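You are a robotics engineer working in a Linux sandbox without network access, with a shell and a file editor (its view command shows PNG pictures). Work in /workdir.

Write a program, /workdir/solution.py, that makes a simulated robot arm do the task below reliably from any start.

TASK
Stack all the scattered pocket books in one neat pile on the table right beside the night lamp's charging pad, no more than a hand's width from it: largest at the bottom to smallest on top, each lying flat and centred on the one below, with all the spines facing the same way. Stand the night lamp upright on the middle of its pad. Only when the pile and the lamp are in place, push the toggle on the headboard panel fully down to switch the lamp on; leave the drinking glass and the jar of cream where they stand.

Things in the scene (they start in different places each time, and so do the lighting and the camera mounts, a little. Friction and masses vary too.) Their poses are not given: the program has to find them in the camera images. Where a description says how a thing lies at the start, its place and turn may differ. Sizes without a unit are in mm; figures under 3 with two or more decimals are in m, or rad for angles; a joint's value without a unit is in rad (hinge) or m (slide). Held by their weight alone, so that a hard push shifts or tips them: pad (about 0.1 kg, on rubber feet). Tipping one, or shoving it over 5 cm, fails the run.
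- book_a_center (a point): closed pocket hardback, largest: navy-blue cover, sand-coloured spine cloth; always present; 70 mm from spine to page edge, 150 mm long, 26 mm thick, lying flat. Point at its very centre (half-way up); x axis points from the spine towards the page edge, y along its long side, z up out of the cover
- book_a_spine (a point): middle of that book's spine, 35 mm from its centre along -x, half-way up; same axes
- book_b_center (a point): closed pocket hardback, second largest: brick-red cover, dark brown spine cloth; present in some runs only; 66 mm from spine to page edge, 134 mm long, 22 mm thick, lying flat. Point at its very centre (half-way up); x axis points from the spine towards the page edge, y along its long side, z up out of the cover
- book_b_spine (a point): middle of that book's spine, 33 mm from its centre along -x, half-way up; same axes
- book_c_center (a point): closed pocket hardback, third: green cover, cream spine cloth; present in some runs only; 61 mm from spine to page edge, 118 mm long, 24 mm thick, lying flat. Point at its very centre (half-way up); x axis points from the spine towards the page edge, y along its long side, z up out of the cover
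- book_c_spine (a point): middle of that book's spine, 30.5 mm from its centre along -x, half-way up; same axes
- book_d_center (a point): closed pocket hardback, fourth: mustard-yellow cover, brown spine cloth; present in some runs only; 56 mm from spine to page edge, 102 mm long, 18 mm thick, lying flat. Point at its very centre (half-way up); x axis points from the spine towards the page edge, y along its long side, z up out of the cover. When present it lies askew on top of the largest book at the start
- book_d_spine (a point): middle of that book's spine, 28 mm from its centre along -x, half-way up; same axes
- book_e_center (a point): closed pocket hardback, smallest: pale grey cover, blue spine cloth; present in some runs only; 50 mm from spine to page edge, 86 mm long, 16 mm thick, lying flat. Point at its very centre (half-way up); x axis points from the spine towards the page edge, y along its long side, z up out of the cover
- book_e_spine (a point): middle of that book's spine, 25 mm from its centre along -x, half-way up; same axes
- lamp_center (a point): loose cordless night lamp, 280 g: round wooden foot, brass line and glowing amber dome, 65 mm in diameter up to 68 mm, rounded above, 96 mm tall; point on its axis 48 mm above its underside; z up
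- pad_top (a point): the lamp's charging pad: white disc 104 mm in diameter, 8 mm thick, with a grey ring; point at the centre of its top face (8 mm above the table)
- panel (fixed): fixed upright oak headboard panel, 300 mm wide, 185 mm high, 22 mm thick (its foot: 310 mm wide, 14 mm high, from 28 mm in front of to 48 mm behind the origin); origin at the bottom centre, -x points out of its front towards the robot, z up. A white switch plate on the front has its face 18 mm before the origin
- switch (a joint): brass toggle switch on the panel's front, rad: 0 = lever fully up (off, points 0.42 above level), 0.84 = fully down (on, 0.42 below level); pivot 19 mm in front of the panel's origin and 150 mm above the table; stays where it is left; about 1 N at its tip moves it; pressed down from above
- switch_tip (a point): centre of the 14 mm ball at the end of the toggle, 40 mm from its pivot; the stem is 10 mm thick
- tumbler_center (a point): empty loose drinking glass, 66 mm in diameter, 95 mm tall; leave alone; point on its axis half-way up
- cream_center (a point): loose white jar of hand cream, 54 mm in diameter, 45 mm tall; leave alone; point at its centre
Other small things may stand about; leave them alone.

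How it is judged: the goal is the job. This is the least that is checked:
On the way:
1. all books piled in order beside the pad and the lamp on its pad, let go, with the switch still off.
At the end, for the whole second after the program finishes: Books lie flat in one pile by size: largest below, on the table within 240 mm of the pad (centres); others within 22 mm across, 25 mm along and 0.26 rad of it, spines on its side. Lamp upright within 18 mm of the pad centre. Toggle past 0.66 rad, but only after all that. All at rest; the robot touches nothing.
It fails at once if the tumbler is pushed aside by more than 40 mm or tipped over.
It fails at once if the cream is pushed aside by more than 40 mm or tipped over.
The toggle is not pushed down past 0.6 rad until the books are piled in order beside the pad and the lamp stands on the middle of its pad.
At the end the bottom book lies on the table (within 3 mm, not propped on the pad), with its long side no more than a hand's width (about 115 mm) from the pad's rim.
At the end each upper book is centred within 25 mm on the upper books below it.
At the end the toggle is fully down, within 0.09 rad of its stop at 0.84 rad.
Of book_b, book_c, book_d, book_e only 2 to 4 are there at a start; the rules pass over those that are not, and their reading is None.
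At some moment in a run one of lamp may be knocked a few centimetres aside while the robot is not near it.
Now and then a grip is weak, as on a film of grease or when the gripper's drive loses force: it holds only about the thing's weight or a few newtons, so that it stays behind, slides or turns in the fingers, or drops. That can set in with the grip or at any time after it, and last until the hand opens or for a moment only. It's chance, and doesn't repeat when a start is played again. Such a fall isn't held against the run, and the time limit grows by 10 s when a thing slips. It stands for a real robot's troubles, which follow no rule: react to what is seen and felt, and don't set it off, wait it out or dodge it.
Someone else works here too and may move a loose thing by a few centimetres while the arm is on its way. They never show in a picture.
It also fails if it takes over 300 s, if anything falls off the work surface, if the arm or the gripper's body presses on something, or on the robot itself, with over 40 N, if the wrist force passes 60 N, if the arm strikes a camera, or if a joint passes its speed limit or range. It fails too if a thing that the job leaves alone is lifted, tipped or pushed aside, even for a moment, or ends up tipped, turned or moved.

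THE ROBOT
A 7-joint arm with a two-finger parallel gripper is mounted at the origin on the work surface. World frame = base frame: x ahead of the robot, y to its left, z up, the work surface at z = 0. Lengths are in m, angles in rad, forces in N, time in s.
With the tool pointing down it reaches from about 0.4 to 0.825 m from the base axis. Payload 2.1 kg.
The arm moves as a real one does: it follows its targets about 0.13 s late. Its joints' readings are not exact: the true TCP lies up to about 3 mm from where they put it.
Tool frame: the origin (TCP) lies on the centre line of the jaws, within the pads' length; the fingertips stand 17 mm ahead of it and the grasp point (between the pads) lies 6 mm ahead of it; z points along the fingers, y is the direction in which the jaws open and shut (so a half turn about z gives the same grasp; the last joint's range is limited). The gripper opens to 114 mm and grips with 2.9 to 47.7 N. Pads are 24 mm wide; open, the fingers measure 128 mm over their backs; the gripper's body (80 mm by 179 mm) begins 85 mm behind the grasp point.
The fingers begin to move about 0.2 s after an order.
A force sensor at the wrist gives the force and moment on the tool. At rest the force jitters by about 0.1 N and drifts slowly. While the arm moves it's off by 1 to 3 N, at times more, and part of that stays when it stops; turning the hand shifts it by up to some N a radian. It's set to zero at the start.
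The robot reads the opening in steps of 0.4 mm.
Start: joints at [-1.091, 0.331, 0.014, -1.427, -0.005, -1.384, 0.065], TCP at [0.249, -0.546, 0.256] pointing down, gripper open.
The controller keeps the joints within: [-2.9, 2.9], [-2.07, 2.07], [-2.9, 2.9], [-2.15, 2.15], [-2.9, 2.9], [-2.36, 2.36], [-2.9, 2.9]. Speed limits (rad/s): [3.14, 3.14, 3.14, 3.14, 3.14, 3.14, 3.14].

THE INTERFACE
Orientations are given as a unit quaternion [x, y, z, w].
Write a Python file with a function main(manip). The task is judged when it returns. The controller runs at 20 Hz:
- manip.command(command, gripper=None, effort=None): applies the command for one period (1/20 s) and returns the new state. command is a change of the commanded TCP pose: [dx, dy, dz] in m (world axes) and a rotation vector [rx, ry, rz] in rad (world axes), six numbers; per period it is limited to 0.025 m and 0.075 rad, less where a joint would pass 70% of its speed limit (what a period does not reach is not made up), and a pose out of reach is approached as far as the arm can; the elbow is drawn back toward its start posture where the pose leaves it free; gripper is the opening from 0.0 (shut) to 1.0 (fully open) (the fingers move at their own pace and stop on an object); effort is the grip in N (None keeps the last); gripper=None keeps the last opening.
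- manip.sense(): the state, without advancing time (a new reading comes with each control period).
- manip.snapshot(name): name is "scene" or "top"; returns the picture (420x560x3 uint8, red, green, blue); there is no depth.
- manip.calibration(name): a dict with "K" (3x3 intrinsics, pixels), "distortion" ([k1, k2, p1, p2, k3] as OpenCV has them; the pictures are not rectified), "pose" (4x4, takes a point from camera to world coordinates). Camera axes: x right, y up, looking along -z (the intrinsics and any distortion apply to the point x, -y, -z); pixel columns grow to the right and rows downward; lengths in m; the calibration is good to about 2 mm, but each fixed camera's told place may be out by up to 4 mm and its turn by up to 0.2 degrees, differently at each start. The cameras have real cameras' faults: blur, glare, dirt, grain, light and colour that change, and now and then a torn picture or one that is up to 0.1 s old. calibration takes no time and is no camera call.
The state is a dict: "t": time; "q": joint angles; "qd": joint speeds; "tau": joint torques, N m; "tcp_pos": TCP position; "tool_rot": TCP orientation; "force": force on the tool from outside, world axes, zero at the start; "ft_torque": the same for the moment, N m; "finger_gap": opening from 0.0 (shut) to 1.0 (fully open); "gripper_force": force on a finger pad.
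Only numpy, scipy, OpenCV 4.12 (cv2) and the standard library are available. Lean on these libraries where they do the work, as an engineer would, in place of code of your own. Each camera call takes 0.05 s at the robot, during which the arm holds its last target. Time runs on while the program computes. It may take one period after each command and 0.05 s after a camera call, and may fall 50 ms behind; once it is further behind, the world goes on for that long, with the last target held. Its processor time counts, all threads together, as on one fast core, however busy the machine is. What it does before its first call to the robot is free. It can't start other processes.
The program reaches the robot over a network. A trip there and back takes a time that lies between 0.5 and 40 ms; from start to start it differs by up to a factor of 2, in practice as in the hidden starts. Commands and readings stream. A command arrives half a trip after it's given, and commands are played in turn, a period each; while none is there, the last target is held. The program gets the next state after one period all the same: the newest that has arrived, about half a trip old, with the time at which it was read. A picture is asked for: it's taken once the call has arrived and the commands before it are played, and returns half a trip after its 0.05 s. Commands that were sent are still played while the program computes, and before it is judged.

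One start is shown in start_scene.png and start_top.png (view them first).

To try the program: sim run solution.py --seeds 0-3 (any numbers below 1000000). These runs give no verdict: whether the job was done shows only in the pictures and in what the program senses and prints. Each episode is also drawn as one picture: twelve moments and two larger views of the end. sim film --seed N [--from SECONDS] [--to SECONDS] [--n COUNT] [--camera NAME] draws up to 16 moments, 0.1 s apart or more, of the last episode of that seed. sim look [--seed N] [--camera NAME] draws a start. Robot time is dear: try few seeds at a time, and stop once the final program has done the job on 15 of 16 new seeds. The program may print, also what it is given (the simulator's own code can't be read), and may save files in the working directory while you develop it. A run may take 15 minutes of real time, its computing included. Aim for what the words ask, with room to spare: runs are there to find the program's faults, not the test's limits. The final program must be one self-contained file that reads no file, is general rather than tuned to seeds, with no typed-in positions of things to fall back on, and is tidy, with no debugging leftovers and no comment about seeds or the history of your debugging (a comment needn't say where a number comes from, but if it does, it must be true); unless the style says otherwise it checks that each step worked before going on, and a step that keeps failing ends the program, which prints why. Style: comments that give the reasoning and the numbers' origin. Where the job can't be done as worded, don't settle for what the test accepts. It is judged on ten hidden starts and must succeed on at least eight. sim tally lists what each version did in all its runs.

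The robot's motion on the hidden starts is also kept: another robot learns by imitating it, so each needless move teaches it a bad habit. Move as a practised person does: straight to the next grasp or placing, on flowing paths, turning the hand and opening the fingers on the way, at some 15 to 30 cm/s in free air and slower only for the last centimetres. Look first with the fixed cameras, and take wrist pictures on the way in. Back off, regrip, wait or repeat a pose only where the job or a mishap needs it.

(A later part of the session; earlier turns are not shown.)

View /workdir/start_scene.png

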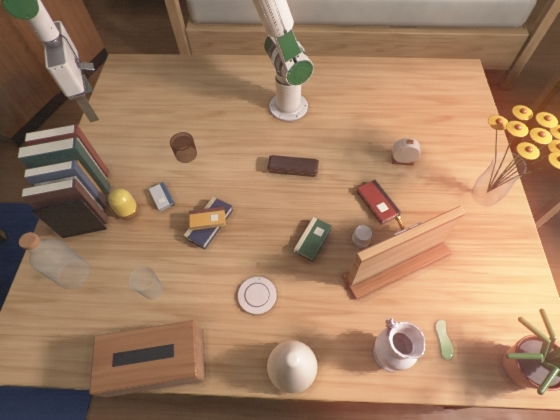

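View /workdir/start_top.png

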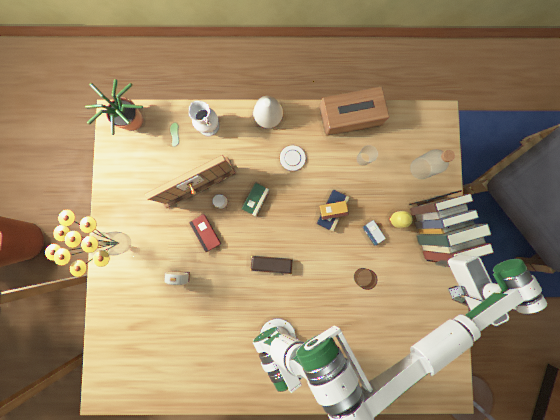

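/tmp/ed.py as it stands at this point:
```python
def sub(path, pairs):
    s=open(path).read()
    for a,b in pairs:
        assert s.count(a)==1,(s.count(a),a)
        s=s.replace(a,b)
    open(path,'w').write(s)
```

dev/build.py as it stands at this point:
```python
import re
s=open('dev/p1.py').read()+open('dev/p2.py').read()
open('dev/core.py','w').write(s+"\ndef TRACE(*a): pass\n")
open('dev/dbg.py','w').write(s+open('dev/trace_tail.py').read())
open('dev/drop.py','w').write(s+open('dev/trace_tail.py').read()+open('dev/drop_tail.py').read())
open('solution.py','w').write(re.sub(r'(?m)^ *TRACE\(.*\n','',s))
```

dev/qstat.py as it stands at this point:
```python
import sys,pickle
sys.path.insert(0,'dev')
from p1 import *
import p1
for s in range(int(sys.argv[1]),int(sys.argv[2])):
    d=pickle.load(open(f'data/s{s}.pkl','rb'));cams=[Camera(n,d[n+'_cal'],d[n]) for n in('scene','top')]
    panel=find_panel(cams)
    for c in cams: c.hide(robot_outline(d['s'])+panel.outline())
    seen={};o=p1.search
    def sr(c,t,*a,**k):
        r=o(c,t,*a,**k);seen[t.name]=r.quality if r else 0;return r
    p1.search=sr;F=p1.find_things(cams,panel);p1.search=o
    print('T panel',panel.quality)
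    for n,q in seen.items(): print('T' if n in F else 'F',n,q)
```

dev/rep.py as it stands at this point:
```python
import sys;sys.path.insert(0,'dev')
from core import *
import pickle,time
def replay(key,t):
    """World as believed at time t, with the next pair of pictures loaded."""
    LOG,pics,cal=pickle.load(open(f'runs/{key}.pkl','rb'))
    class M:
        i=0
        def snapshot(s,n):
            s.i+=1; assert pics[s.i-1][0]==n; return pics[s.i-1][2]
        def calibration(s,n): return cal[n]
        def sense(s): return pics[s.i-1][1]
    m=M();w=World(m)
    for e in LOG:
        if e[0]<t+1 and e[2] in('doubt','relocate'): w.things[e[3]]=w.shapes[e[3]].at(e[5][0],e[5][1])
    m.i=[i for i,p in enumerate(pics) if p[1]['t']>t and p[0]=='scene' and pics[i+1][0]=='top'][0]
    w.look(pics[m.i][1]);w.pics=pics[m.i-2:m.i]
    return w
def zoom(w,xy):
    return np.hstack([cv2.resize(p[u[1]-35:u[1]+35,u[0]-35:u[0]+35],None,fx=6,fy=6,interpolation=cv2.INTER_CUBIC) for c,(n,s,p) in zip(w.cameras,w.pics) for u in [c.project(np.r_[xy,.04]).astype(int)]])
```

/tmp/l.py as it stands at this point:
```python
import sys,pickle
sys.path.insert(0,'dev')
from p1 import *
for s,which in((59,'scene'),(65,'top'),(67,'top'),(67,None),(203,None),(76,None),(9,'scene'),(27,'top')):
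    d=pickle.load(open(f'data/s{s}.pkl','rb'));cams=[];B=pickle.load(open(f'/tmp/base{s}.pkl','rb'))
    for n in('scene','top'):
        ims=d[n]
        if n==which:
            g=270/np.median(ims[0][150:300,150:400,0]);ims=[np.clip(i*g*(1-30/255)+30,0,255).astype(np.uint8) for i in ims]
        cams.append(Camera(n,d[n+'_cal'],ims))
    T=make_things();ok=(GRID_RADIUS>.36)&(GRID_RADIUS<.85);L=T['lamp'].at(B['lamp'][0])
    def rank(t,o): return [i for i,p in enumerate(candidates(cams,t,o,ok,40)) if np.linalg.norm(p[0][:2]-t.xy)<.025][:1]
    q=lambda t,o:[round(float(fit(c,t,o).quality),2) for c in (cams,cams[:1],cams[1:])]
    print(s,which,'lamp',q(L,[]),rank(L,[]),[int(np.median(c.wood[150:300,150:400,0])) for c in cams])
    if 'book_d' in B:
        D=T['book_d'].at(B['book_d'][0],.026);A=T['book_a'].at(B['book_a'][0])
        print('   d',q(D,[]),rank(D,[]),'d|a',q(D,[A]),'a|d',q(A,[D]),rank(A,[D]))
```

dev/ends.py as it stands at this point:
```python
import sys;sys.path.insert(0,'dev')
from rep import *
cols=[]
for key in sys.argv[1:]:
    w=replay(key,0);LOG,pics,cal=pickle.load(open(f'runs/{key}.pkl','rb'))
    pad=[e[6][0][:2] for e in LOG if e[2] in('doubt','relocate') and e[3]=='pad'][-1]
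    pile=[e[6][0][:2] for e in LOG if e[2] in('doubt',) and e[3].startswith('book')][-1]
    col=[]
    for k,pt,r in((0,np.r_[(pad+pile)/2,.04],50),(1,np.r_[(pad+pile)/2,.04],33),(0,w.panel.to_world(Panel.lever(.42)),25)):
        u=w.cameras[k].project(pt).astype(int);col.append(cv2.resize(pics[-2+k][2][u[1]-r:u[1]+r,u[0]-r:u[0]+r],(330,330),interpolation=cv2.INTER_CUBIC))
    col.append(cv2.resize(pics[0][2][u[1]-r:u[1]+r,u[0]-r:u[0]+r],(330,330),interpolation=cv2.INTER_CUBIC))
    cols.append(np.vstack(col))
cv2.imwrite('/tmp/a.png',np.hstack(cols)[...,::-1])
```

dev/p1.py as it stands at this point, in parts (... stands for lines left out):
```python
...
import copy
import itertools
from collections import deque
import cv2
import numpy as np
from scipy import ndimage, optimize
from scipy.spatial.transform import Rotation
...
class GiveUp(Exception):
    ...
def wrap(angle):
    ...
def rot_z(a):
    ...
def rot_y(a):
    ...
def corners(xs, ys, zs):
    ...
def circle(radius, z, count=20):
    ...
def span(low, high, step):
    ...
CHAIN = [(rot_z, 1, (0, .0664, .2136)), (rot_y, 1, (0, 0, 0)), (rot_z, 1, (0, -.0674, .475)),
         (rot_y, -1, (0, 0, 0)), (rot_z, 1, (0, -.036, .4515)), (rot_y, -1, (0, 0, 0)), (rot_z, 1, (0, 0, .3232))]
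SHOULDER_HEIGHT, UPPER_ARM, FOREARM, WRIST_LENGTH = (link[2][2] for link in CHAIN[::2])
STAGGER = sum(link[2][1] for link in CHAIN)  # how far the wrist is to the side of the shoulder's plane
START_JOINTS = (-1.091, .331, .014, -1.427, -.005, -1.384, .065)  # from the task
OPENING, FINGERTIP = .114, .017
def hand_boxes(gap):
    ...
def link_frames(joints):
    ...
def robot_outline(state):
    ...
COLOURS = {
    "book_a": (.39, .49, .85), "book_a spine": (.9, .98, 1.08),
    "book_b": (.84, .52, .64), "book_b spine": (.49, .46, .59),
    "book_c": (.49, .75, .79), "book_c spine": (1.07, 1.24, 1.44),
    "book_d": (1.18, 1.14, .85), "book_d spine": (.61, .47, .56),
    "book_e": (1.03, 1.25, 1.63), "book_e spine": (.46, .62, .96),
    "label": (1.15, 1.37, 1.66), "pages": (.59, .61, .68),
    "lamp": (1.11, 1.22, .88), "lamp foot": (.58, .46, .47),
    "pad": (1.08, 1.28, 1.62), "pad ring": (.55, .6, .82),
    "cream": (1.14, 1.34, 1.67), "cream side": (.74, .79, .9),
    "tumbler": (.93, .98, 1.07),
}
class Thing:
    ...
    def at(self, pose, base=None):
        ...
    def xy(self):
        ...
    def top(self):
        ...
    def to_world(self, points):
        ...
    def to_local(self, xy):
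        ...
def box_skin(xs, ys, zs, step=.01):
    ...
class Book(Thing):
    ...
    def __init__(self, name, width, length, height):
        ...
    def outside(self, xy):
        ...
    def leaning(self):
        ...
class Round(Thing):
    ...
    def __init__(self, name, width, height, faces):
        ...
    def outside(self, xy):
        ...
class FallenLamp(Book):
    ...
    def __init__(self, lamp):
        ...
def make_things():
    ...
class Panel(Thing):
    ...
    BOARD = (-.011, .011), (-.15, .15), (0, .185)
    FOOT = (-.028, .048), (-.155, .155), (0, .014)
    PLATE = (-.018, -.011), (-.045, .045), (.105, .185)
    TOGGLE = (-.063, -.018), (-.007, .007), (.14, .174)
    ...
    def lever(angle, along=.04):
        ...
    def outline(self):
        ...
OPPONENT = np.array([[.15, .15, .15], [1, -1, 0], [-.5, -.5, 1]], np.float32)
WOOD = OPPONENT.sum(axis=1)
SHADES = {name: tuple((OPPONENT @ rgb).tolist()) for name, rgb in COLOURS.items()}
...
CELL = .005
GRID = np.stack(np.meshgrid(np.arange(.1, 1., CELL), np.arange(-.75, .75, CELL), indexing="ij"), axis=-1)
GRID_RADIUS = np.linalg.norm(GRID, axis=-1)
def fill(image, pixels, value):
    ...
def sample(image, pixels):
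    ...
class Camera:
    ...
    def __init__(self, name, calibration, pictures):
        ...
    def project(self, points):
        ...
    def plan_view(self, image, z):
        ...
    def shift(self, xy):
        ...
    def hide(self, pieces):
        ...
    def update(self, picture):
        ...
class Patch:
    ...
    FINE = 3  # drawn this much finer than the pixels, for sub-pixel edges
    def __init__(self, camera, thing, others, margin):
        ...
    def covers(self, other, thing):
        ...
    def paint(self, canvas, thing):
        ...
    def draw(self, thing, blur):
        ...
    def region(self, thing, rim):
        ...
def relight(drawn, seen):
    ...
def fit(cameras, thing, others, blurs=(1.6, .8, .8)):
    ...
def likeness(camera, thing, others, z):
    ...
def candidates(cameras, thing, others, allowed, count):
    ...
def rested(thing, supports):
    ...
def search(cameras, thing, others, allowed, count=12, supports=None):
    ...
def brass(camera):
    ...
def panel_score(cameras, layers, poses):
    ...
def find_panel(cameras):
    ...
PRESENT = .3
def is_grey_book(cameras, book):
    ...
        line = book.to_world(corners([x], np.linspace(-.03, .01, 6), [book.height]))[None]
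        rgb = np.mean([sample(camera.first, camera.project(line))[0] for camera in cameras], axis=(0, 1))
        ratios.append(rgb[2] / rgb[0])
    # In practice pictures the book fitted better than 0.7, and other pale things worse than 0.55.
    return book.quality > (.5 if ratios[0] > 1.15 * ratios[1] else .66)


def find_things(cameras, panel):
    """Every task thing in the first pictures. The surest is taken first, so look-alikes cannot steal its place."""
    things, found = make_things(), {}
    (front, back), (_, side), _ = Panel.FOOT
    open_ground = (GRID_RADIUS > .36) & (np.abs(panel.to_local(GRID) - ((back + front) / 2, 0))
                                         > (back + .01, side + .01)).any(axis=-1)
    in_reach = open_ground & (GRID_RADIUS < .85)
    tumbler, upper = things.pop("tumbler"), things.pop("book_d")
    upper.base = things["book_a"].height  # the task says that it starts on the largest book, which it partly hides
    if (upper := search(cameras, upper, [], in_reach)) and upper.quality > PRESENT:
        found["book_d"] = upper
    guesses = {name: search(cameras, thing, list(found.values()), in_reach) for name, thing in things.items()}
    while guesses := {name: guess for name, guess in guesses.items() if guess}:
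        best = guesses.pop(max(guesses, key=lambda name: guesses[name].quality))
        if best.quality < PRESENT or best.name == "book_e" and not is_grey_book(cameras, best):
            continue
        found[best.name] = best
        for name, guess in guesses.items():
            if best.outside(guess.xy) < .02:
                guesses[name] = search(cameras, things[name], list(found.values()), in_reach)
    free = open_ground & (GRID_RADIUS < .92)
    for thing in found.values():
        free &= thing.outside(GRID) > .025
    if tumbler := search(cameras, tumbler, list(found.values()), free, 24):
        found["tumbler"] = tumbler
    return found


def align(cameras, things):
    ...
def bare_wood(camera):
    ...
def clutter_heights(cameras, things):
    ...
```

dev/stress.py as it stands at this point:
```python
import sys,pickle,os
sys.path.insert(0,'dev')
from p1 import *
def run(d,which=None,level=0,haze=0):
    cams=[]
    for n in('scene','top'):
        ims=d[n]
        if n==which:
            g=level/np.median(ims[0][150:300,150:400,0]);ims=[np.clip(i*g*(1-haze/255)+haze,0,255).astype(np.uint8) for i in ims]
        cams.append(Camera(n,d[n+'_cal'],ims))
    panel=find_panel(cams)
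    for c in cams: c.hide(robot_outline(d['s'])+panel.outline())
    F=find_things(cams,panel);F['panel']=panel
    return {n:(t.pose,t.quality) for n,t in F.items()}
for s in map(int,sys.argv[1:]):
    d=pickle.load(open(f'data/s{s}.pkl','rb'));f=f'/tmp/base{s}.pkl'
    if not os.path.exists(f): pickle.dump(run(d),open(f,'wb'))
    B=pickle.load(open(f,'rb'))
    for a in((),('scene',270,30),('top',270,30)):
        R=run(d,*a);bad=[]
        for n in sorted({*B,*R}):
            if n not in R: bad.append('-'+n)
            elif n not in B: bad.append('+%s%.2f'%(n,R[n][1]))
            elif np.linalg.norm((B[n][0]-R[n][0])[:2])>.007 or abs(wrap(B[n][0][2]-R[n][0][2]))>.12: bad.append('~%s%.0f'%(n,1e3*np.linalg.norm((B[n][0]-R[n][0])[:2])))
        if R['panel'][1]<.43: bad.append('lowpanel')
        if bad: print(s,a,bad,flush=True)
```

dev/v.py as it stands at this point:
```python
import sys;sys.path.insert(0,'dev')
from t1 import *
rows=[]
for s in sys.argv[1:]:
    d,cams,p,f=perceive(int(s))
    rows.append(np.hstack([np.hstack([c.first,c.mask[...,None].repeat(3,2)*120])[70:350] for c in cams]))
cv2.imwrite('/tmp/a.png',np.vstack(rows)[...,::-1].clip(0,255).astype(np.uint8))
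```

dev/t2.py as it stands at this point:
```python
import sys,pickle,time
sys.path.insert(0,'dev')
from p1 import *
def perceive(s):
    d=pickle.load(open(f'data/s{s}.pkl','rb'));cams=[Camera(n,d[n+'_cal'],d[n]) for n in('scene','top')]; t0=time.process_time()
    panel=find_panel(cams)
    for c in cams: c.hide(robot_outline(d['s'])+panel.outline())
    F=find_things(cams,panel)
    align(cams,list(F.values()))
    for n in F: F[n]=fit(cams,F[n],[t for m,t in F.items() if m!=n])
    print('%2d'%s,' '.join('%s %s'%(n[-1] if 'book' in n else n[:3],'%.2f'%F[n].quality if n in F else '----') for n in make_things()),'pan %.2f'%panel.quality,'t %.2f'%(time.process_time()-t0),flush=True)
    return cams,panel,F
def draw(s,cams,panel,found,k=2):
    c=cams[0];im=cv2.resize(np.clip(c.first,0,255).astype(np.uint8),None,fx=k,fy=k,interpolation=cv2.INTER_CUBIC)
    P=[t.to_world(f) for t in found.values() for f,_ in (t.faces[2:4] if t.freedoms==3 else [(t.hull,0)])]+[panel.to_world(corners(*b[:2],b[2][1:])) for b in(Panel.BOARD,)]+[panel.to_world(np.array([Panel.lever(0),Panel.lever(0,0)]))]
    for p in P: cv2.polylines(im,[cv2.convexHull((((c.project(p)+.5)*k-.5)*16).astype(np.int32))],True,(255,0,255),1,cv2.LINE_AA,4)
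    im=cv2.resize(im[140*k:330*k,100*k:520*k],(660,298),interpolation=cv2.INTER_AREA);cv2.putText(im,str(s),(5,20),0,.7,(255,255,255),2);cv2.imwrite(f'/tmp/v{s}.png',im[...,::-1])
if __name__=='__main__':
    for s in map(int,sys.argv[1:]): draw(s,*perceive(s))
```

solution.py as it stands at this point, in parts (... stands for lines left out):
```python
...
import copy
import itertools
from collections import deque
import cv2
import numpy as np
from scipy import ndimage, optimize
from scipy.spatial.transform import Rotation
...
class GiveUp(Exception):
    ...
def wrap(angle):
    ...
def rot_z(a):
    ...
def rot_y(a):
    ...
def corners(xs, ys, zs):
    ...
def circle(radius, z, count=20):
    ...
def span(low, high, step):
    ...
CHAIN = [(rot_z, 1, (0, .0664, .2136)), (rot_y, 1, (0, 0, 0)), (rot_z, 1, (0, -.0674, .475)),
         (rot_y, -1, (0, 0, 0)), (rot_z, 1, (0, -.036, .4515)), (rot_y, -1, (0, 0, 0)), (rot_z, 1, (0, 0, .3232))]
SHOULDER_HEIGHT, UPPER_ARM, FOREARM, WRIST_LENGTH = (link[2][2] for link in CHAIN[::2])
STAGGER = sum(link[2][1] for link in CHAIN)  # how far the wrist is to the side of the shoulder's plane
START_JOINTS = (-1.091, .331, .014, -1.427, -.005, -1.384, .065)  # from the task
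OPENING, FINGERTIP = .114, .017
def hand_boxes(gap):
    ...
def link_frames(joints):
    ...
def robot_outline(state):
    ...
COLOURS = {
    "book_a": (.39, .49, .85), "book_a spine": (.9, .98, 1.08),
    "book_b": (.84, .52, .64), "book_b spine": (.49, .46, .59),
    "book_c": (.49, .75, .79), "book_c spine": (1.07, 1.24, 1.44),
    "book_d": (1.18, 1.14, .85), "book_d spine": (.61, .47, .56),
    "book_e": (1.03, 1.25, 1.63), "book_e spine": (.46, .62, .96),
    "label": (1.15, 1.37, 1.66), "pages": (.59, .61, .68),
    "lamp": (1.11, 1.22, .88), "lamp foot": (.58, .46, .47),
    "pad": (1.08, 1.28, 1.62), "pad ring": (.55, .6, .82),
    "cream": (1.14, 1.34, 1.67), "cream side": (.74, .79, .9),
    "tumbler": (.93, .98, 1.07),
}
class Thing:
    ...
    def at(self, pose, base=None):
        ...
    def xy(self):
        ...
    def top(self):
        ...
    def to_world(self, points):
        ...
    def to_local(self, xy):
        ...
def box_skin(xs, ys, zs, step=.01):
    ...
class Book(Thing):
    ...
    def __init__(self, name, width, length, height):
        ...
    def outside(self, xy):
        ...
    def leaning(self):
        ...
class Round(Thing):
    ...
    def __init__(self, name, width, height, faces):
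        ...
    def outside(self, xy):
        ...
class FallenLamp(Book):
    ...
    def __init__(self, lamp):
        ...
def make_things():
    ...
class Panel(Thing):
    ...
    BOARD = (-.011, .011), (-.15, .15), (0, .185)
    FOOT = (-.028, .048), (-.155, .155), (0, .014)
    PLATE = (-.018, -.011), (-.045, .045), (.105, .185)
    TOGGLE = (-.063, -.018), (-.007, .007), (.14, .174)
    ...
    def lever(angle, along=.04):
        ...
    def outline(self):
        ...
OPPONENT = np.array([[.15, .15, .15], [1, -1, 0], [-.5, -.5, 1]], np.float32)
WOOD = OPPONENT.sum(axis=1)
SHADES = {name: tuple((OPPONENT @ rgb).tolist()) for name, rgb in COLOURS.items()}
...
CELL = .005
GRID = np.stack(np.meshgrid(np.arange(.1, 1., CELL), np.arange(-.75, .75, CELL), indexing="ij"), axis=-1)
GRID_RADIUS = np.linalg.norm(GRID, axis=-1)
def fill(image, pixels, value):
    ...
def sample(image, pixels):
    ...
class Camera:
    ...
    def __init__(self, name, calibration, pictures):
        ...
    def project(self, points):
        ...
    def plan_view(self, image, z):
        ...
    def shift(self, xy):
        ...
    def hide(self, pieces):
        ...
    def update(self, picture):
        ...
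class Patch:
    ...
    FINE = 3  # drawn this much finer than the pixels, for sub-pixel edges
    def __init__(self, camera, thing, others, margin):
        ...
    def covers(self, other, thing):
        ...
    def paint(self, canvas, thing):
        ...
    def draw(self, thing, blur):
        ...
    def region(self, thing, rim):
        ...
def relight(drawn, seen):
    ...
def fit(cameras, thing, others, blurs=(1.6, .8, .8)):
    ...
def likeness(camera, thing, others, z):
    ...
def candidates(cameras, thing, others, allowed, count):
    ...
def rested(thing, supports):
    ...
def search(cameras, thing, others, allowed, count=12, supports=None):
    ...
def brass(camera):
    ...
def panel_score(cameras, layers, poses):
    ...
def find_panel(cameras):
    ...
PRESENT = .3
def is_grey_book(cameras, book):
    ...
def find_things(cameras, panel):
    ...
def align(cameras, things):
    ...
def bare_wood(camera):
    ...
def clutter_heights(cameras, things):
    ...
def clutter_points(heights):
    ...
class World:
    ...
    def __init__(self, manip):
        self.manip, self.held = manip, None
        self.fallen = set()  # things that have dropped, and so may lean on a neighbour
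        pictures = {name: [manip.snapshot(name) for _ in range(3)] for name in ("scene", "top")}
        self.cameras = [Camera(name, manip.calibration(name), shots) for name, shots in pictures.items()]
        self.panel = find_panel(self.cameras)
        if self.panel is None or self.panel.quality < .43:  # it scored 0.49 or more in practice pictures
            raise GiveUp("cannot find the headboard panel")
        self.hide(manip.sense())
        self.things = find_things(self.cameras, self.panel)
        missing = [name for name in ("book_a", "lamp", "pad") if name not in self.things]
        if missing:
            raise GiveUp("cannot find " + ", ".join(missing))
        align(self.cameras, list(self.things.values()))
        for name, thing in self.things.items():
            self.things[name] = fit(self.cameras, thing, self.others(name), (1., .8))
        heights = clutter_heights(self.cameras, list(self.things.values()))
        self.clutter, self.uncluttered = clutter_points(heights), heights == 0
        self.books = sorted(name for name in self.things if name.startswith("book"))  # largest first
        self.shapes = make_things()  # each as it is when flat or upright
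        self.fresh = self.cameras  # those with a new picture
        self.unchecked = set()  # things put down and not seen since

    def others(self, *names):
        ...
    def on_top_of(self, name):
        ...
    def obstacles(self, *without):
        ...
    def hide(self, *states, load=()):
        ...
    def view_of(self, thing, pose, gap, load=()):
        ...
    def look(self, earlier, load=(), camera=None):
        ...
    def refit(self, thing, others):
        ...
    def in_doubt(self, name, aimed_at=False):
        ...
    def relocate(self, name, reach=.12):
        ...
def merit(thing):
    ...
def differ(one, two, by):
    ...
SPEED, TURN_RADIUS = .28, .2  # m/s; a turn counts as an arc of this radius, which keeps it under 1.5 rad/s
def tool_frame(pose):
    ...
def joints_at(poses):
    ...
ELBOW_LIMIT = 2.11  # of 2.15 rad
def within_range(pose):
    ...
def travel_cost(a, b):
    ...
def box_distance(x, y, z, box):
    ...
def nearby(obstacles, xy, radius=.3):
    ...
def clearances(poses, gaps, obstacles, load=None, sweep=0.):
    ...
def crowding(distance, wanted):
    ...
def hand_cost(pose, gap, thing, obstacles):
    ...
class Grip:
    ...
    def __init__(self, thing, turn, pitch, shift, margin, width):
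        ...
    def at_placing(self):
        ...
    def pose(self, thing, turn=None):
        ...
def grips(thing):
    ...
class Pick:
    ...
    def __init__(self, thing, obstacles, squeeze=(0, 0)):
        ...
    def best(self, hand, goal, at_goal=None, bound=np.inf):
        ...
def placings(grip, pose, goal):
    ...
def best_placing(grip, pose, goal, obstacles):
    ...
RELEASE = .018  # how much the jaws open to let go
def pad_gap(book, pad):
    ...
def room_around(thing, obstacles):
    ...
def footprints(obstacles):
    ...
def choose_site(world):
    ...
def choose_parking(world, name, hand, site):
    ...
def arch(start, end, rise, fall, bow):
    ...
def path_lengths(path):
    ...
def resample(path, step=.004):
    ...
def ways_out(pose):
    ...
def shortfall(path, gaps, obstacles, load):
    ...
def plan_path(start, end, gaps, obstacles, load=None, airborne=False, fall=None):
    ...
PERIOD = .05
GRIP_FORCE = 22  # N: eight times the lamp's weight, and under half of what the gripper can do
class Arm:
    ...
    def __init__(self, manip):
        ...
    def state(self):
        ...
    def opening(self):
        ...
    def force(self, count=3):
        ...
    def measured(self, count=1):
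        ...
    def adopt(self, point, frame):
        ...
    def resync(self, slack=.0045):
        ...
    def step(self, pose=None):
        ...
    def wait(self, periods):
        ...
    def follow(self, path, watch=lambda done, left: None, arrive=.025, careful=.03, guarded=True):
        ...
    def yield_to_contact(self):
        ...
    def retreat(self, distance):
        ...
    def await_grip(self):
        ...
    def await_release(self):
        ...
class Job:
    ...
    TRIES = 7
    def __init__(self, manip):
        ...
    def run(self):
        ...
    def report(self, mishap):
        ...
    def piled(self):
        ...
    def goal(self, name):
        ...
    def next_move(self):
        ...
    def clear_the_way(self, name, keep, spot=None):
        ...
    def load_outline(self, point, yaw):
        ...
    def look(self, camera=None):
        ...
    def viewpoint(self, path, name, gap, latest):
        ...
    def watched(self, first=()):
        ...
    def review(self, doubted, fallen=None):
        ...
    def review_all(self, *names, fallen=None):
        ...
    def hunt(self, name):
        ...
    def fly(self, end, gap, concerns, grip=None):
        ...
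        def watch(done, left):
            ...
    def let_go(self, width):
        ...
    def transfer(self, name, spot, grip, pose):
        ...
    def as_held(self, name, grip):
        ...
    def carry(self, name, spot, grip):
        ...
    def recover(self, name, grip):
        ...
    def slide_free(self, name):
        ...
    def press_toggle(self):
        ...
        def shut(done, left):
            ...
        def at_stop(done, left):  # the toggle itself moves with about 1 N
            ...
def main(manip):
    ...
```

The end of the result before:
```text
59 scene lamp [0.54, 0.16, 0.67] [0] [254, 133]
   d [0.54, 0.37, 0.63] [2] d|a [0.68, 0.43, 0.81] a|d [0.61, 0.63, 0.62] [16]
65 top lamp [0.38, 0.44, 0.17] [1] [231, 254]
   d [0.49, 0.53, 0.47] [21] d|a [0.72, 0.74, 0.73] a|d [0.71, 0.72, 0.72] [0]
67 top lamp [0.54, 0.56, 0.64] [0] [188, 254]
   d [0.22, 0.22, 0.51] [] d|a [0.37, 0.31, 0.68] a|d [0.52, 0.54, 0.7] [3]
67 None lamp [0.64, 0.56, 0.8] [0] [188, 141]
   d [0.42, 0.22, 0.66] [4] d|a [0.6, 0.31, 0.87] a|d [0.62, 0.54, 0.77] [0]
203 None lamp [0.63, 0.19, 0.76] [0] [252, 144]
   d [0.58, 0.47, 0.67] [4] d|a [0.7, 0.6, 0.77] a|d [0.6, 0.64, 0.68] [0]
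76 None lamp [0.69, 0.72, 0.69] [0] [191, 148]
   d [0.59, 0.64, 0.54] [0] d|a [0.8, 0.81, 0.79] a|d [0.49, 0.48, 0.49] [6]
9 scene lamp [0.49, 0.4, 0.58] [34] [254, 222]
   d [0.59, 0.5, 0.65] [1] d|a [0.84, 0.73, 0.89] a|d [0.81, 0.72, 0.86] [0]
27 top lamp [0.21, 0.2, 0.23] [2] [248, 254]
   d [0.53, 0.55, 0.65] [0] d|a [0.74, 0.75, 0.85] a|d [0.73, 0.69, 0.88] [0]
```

```bash
cd /workdir; export OMP_NUM_THREADS=1; cat > /tmp/e1.py <<'EOF'
import sys;sys.path.insert(0,'/tmp')
from ed import sub
sub('dev/p1.py',[('''def find_things(cameras, panel):
    """Every task thing in the first pictures. The surest is taken first, so look-alikes cannot steal its place."""
''','''def find_things(cameras, panel, count=12):
    """Every task thing in the first pictures, trying count places for each.

    The surest is taken first, so that look-alikes cannot steal its place.
    """
'''),
('''    if (upper := search(cameras, upper, [], in_reach)) and upper.quality > PRESENT:
        found["book_d"] = upper
    guesses = {name: search(cameras, thing, list(found.values()), in_reach) for name, thing in things.items()}
''','''    allowed = dict.fromkeys(things, in_reach)
    if (guess := search(cameras, upper, [], in_reach, count)) and guess.quality > PRESENT:
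        found["book_d"], allowed["book_a"] = guess, guess.outside(GRID) < .04
    guesses = {name: search(cameras, things[name], list(found.values()), allowed[name], count) for name in things}
'''),
('''                guesses[name] = search(cameras, things[name], list(found.values()), in_reach)
''','''                guesses[name] = search(cameras, things[name], list(found.values()), allowed[name], count)
    if "book_a" in found and "book_d" not in found:  # it shows more clearly once its dark ground is known
        guess = search(cameras, upper, list(found.values()), found["book_a"].outside(GRID) < 0, 3)
        if guess and guess.quality > PRESENT:
            found["book_d"] = guess
'''),
('''free, 24):''','''free, 2 * count):'''),
])
sub('dev/p2.py',[('''        self.things = find_things(self.cameras, self.panel)
        missing = [name for name in ("book_a", "lamp", "pad") if name not in self.things]
        if missing:
''','''        for count in (12, 60):  # the long search is for when the short one misses something that is always there
            self.things = find_things(self.cameras, self.panel, count)
            if not (missing := [name for name in ("book_a", "lamp", "pad") if name not in self.things]):
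                break
        else:
''')])
sub('dev/stress.py',[("F=find_things(cams,panel);","F=find_things(cams,panel)\n    if not {'book_a','lamp','pad'}<=set(F): F=find_things(cams,panel,60)\n    "),
("for a in((),('scene',270,30),('top',270,30)):","for a in((),('scene',270,30),('top',270,30))[:int(os.environ.get('N',3))]:")])
EOF
python3 /tmp/e1.py; python3 dev/build.py; python3 dev/stress.py 9 27 59 65 67 68 76; echo; N=1 python3 dev/stress.py $(seq 0 95) 203; python3 - <<'EOF'
import cv2,numpy as np
cv2.imwrite('/tmp/a.png',np.vstack([np.hstack([cv2.imread(f'/tmp/v{s}.png') for s in r]) for r in((49,55,56),(62,64,67),(68,69,72),(76,77,78),(83,84,93),(95,82,203))]))
EOF
```

View /tmp/a.png

```text
27 ('top', 270, 30) ['-lamp']
67 ('top', 270, 30) ['-book_a', '-book_d']
68 ('top', 270, 30) ['-lamp']
76 () ['~book_a5']
76 ('top', 270, 30) ['~book_a5']

25 () ['~book_a6']
70 () ['~book_a11']
76 () ['~book_a5']
```

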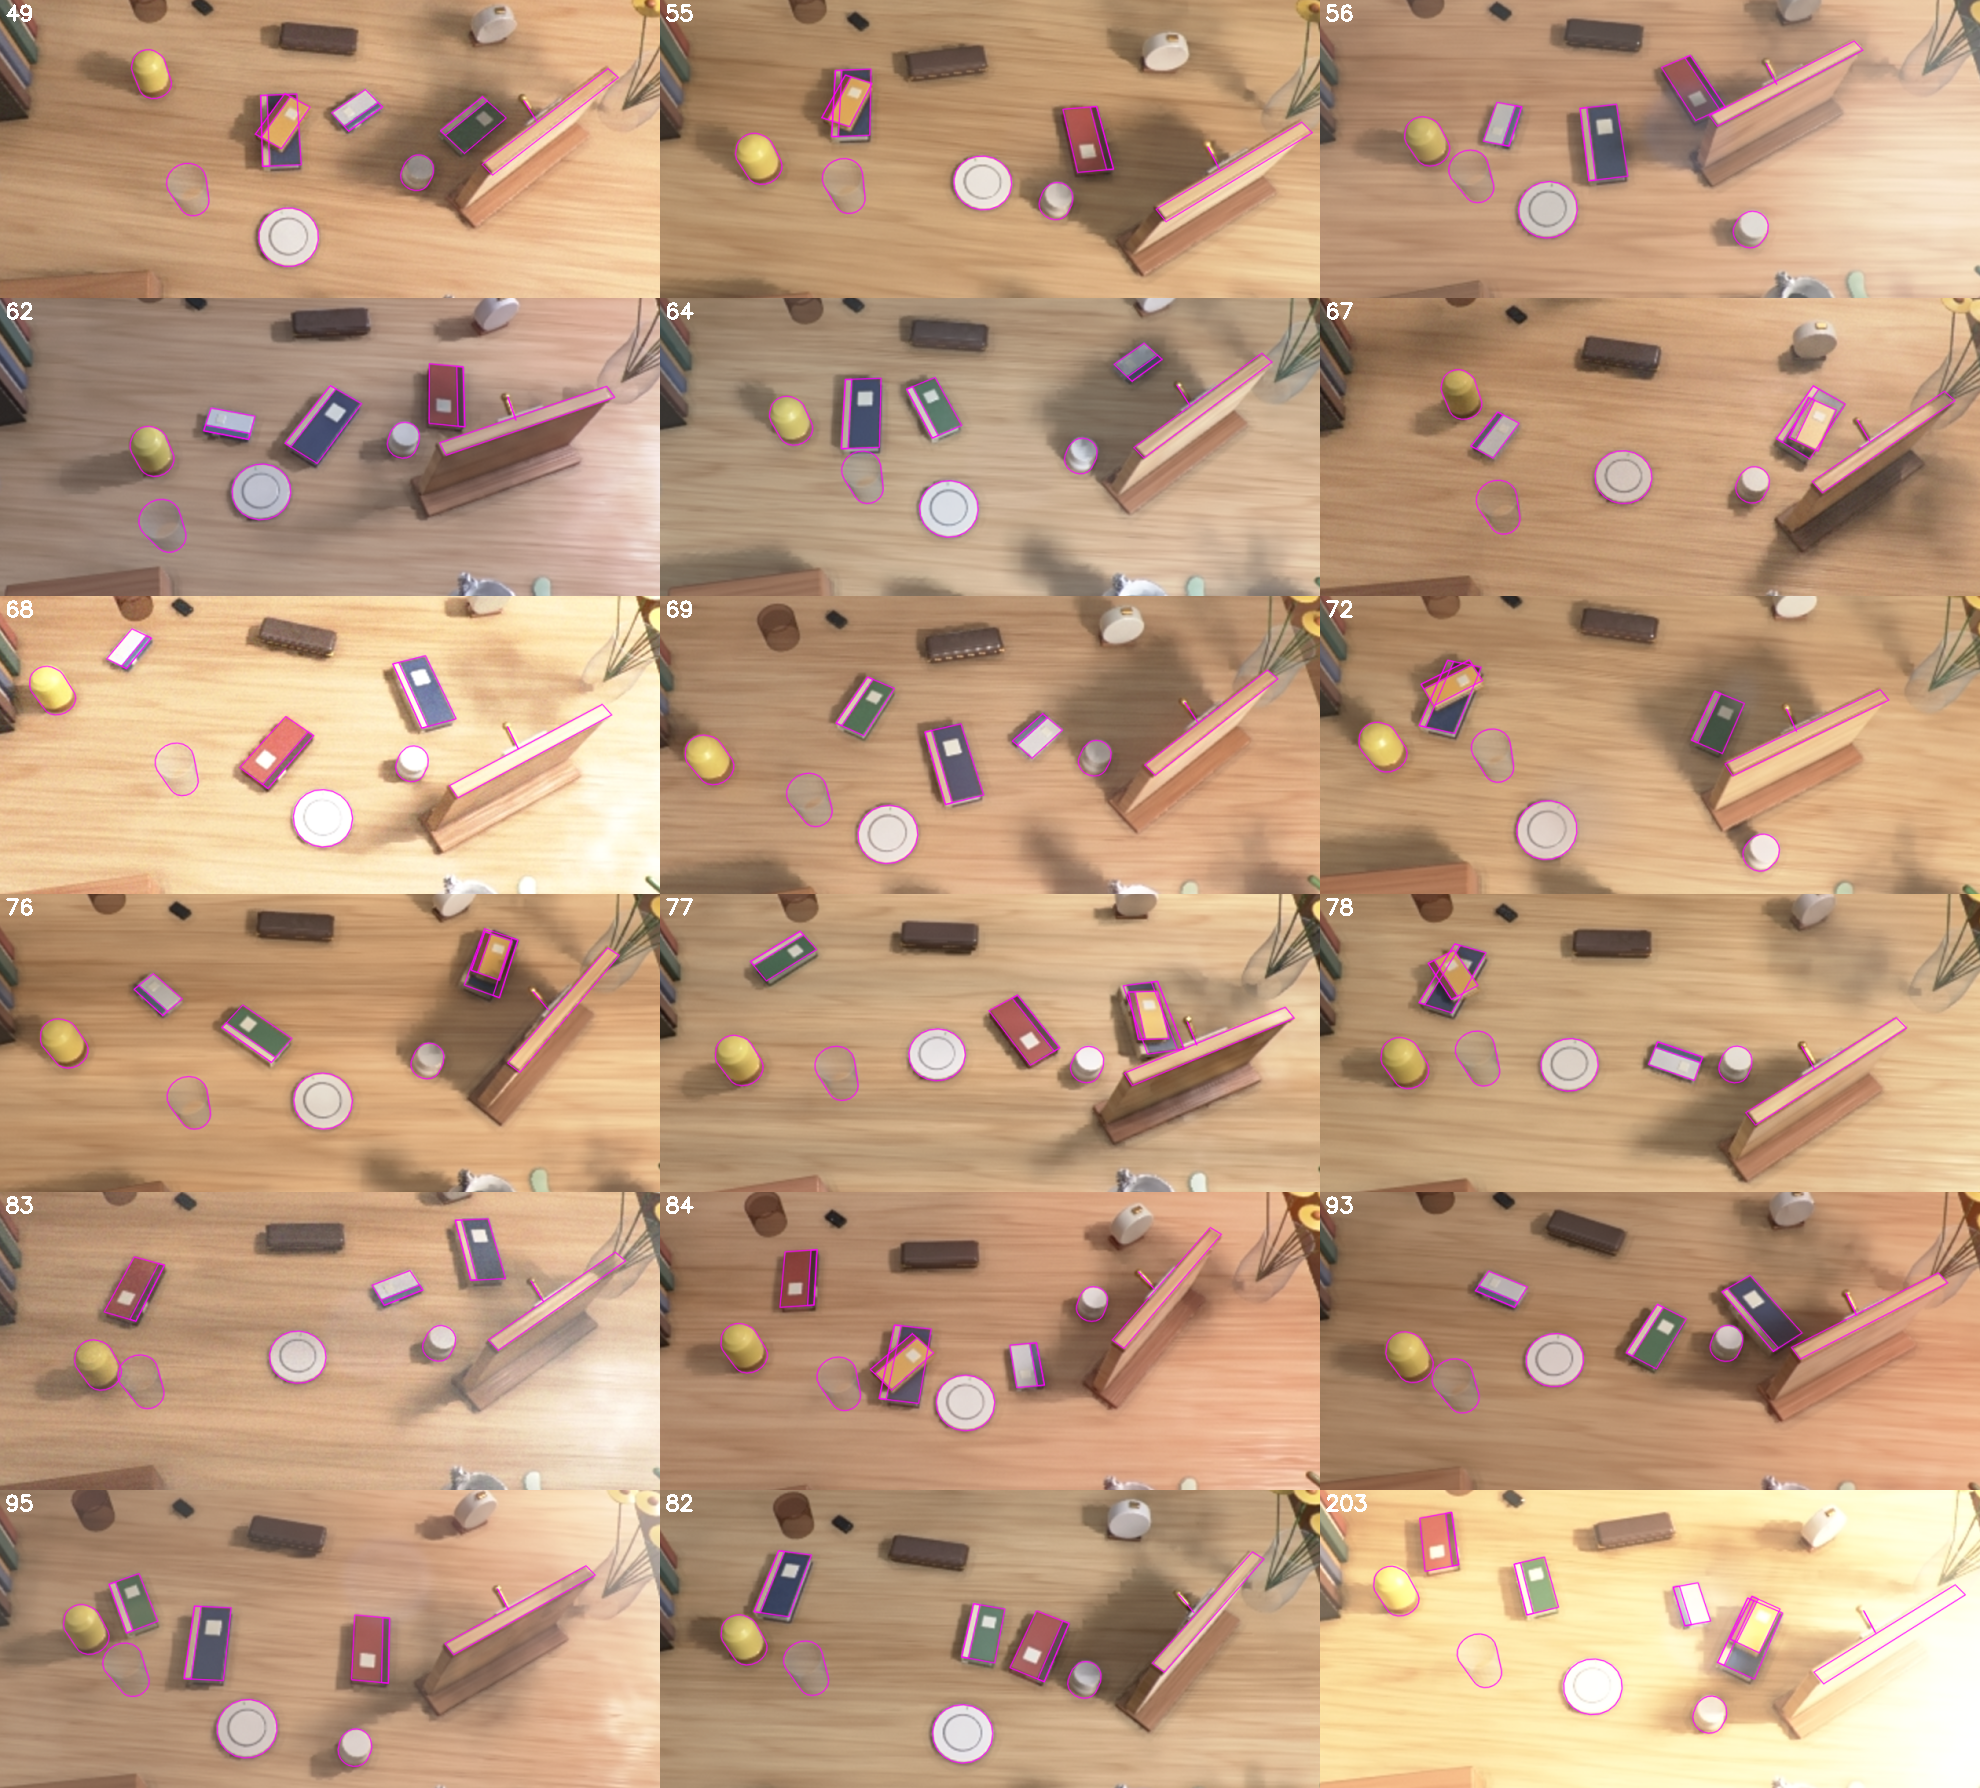

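```bash
cd /workdir; export OMP_NUM_THREADS=1; python3 dev/dry.py 48 96 | sed 's/ m13//g;s/p0.00 //g;s/ s0//g' > /tmp/o1; grep -E "GIVE|Err|\[|P.*P" /tmp/o1; wc -l /tmp/o1; python3 dev/qstat.py 0 96 > /tmp/o2; python3 - <<'EOF'
import collections
d=collections.defaultdict(list)
for l in open('/tmp/o2'):
    a,b,c=l.split();d[a,b].append(round(float(c),2))
for k in sorted(d): v=sorted(d[k]);print(k,len(v),v[:4],v[-4:])
EOF
```

```text
48 dP a[F book_c 12] b c d e p gap 55 L 6.0 t 0.19 0.16
49 dP a c(p0.60 s-30)[B panel 8] d e(p0.15) p gap 55 L 5.2 t 0.09 1.95
51 a(s-60)[F clutter 8] b c(p-0.15) e p gap 55 L 6.4 t 0.16 1.42
53 dP a b[F book_e 10] c d e p gap 55 L 8.3 t 0.27 0.76
56 a(s-30)[F clutter 9] b(p-0.30 s-45) e p gap 55 L 3.9 t 0.18 0.16
76 dP a(s-45)[F clutter 10] c d e p gap 70 L 5.8 t 0.17 0.17
81 dP a b c[F book_a 12] d e(s0) p gap 70 L 6.8 t 0.26 0.27
88 dP a[F book_d 10][@F book_d 11] b c d e p gap 55 L 6.4 t 0.32 0.30
90 a(p-0.15)[@F book_e 11] b c e[F book_a 12] p gap 35 L 5.1 t 0.06 0.19
48 /tmp/o1
('F', 'book_b') 20 [0.0, 0.0, 0.0, 0.0] [0.0, 0.0, 0.0, 0.0]
('F', 'book_c') 24 [0.0, 0.0, 0.0, 0.0] [0.17, 0.17, 0.18, 0.19]
('F', 'book_d') 21 [0.0, 0.0, 0.0, 0.0] [0.0, 0.0, 0.0, 0.0]
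('F', 'book_e') 14 [0.24, 0.26, 0.27, 0.29] [0.44, 0.51, 0.53, 0.53]
('T', 'book_a') 96 [0.5, 0.54, 0.55, 0.57] [0.86, 0.86, 0.87, 0.87]
('T', 'book_b') 76 [0.6, 0.66, 0.67, 0.68] [0.87, 0.88, 0.88, 0.88]
('T', 'book_c') 72 [0.61, 0.61, 0.63, 0.63] [0.86, 0.86, 0.86, 0.88]
('T', 'book_d') 75 [0.43, 0.47, 0.48, 0.49] [0.65, 0.65, 0.67, 0.69]
('T', 'book_e') 82 [0.72, 0.75, 0.75, 0.78] [0.94, 0.94, 0.94, 0.95]
('T', 'cream') 96 [0.59, 0.64, 0.67, 0.71] [0.92, 0.92, 0.92, 0.92]
('T', 'lamp') 96 [0.49, 0.52, 0.54, 0.54] [0.73, 0.73, 0.74, 0.76]
('T', 'pad') 96 [0.73, 0.77, 0.78, 0.79] [0.95, 0.95, 0.96, 0.96]
('T', 'panel') 96 [0.49, 0.55, 0.56, 0.56] [0.73, 0.73, 0.74, 0.74]
('T', 'tumbler') 96 [0.22, 0.33, 0.38, 0.38] [0.69, 0.7, 0.72, 0.72]
```

```bash
cd /workdir; export OMP_NUM_THREADS=1; cat > /tmp/l.py <<'EOF'
import sys;sys.path.insert(0,'dev')
from rep import *
rows=[]
for s in (51,56,76,49):
    d=pickle.load(open(f'data/s{s}.pkl','rb'))
    class M:
        i=0
        def snapshot(s,n): s.i+=1;return d[n][s.i%3]
        def calibration(s,n): return d[n+'_cal']
        def sense(s): return d['s']
    w=World(M());a=w.things['book_a' if s!=49 else 'book_c'];ims=[]
    C=w.clutter[np.linalg.norm(w.clutter[:,:2]-a.xy,axis=1)<.16];print(s,len(C),C[:,2].max(initial=0))
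    for c in w.cameras:
        k=4;im=cv2.resize(np.clip(c.first,0,255).astype(np.uint8),None,fx=k,fy=k,interpolation=cv2.INTER_CUBIC)
        for p in (c.project(C)*k).astype(int): cv2.circle(im,tuple(p.tolist()),1,(0,255,255),-1)
        u=(c.project(np.r_[a.xy,0])*k).astype(int);ims.append(im[u[1]-240:u[1]+240,u[0]-240:u[0]+240])
    rows.append(np.vstack(ims))
cv2.imwrite('/tmp/a.png',np.hstack(rows)[...,::-1])
EOF
python3 /tmp/l.py
```

View /tmp/a.png

```text
51 93 0.02799999959766865
56 223 0.03664001286029816
76 404 0.1120000010728836
49 0 0.0
```

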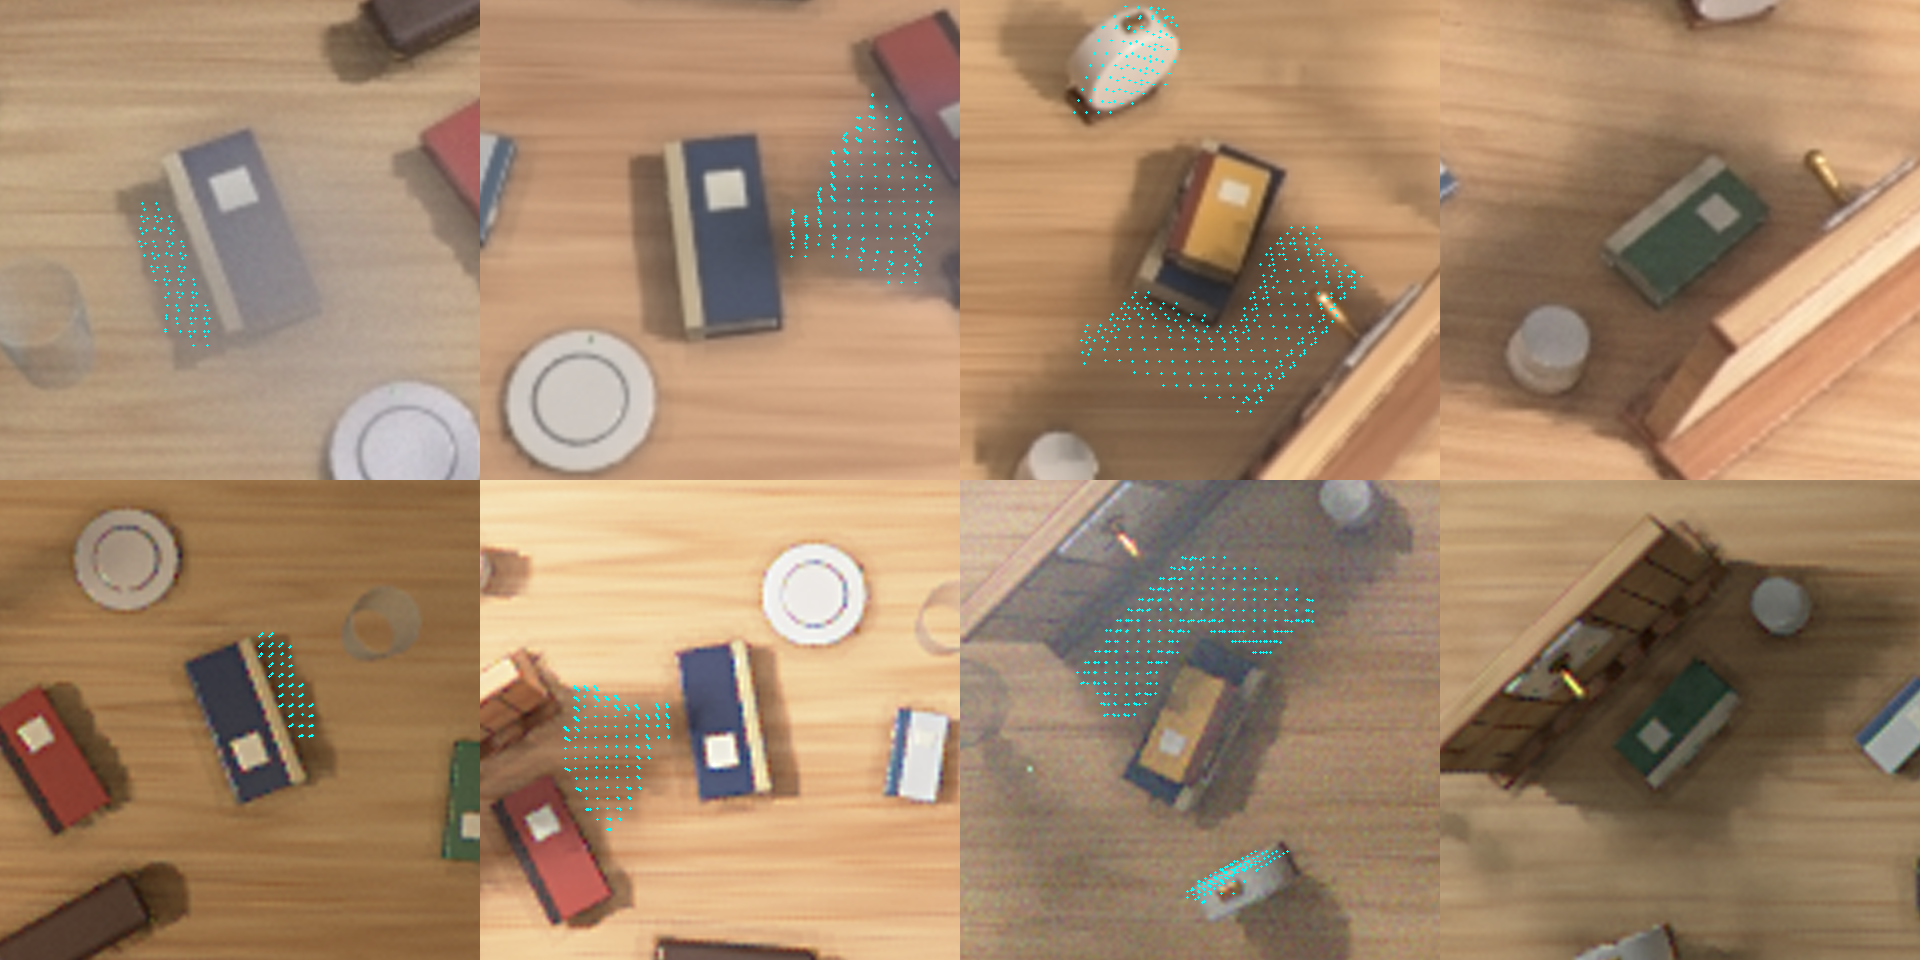

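```bash
cd /workdir; export OMP_NUM_THREADS=1; sim run dev/dbg.py --seeds 49,51,202,203 | tee /tmp/r.txt; python3 dev/ends.py $(grep KEY /tmp/r.txt | awk '{print $2}')
```

View /tmp/a.png

```text
seed 49: ran (47.24 s, 4.17 s of it while the program computed)
  peaks (forces smoothed over 0.04 s; joint_speed as a share of its limit): {'wrist_N': 33.37, 'joint_speed': 0.8}; upsets: ['pad was moved 26 mm at 4.6 s']
  printed:
    5.6 s: pad is 25 mm from where it was expected
    17.7 s: touched something while carrying book_c
    19.3 s: touched something while carrying book_c
    done: books piled, lamp on its pad, switch on
    KEY 16a115d4
seed 51: ran (52.89 s, 3.86 s of it while the program computed)
  peaks (forces smoothed over 0.04 s; joint_speed as a share of its limit): {'wrist_N': 8.04, 'joint_speed': 0.36}; upsets: ['lamp knocked at 41.0 s']
  printed:
    41.0 s: lamp is 96 mm from where it was expected
    done: books piled, lamp on its pad, switch on
    KEY 17f55ed5
seed 202: ran (44.62 s, 2.58 s of it while the program computed)
  peaks (forces smoothed over 0.04 s; joint_speed as a share of its limit): {'wrist_N': 8.32, 'joint_speed': 0.45}; upsets: ['lamp knocked at 22.6 s']
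  printed:
    11.5 s: book_a slipped out of the fingers
    25.6 s: lamp is 44 mm from where it was expected
    32.1 s: lamp slipped out of the fingers
    done: books piled, lamp on its pad, switch on
    KEY 16ff1e54
seed 203: ran (23.23 s, 4.44 s of it while the program computed)
  peaks (forces smoothed over 0.04 s; joint_speed as a share of its limit): {'wrist_N': 3.12, 'joint_speed': 0.48}; upsets: ['pad was moved 23 mm at 14.7 s']
  printed:
    15.1 s: pad is 22 mm from where it was expected
    gave up: book_b is still not in place after 7 tries
    KEY 182d71bb
seed 49 drawn, picture: /workdir/pics/film_129_49.png
seed 51 drawn, picture: /workdir/pics/film_129_51.png
seed 202 drawn, picture: /workdir/pics/film_129_202.png
seed 203 drawn, picture: /workdir/pics/film_129_203.png
4 run
```

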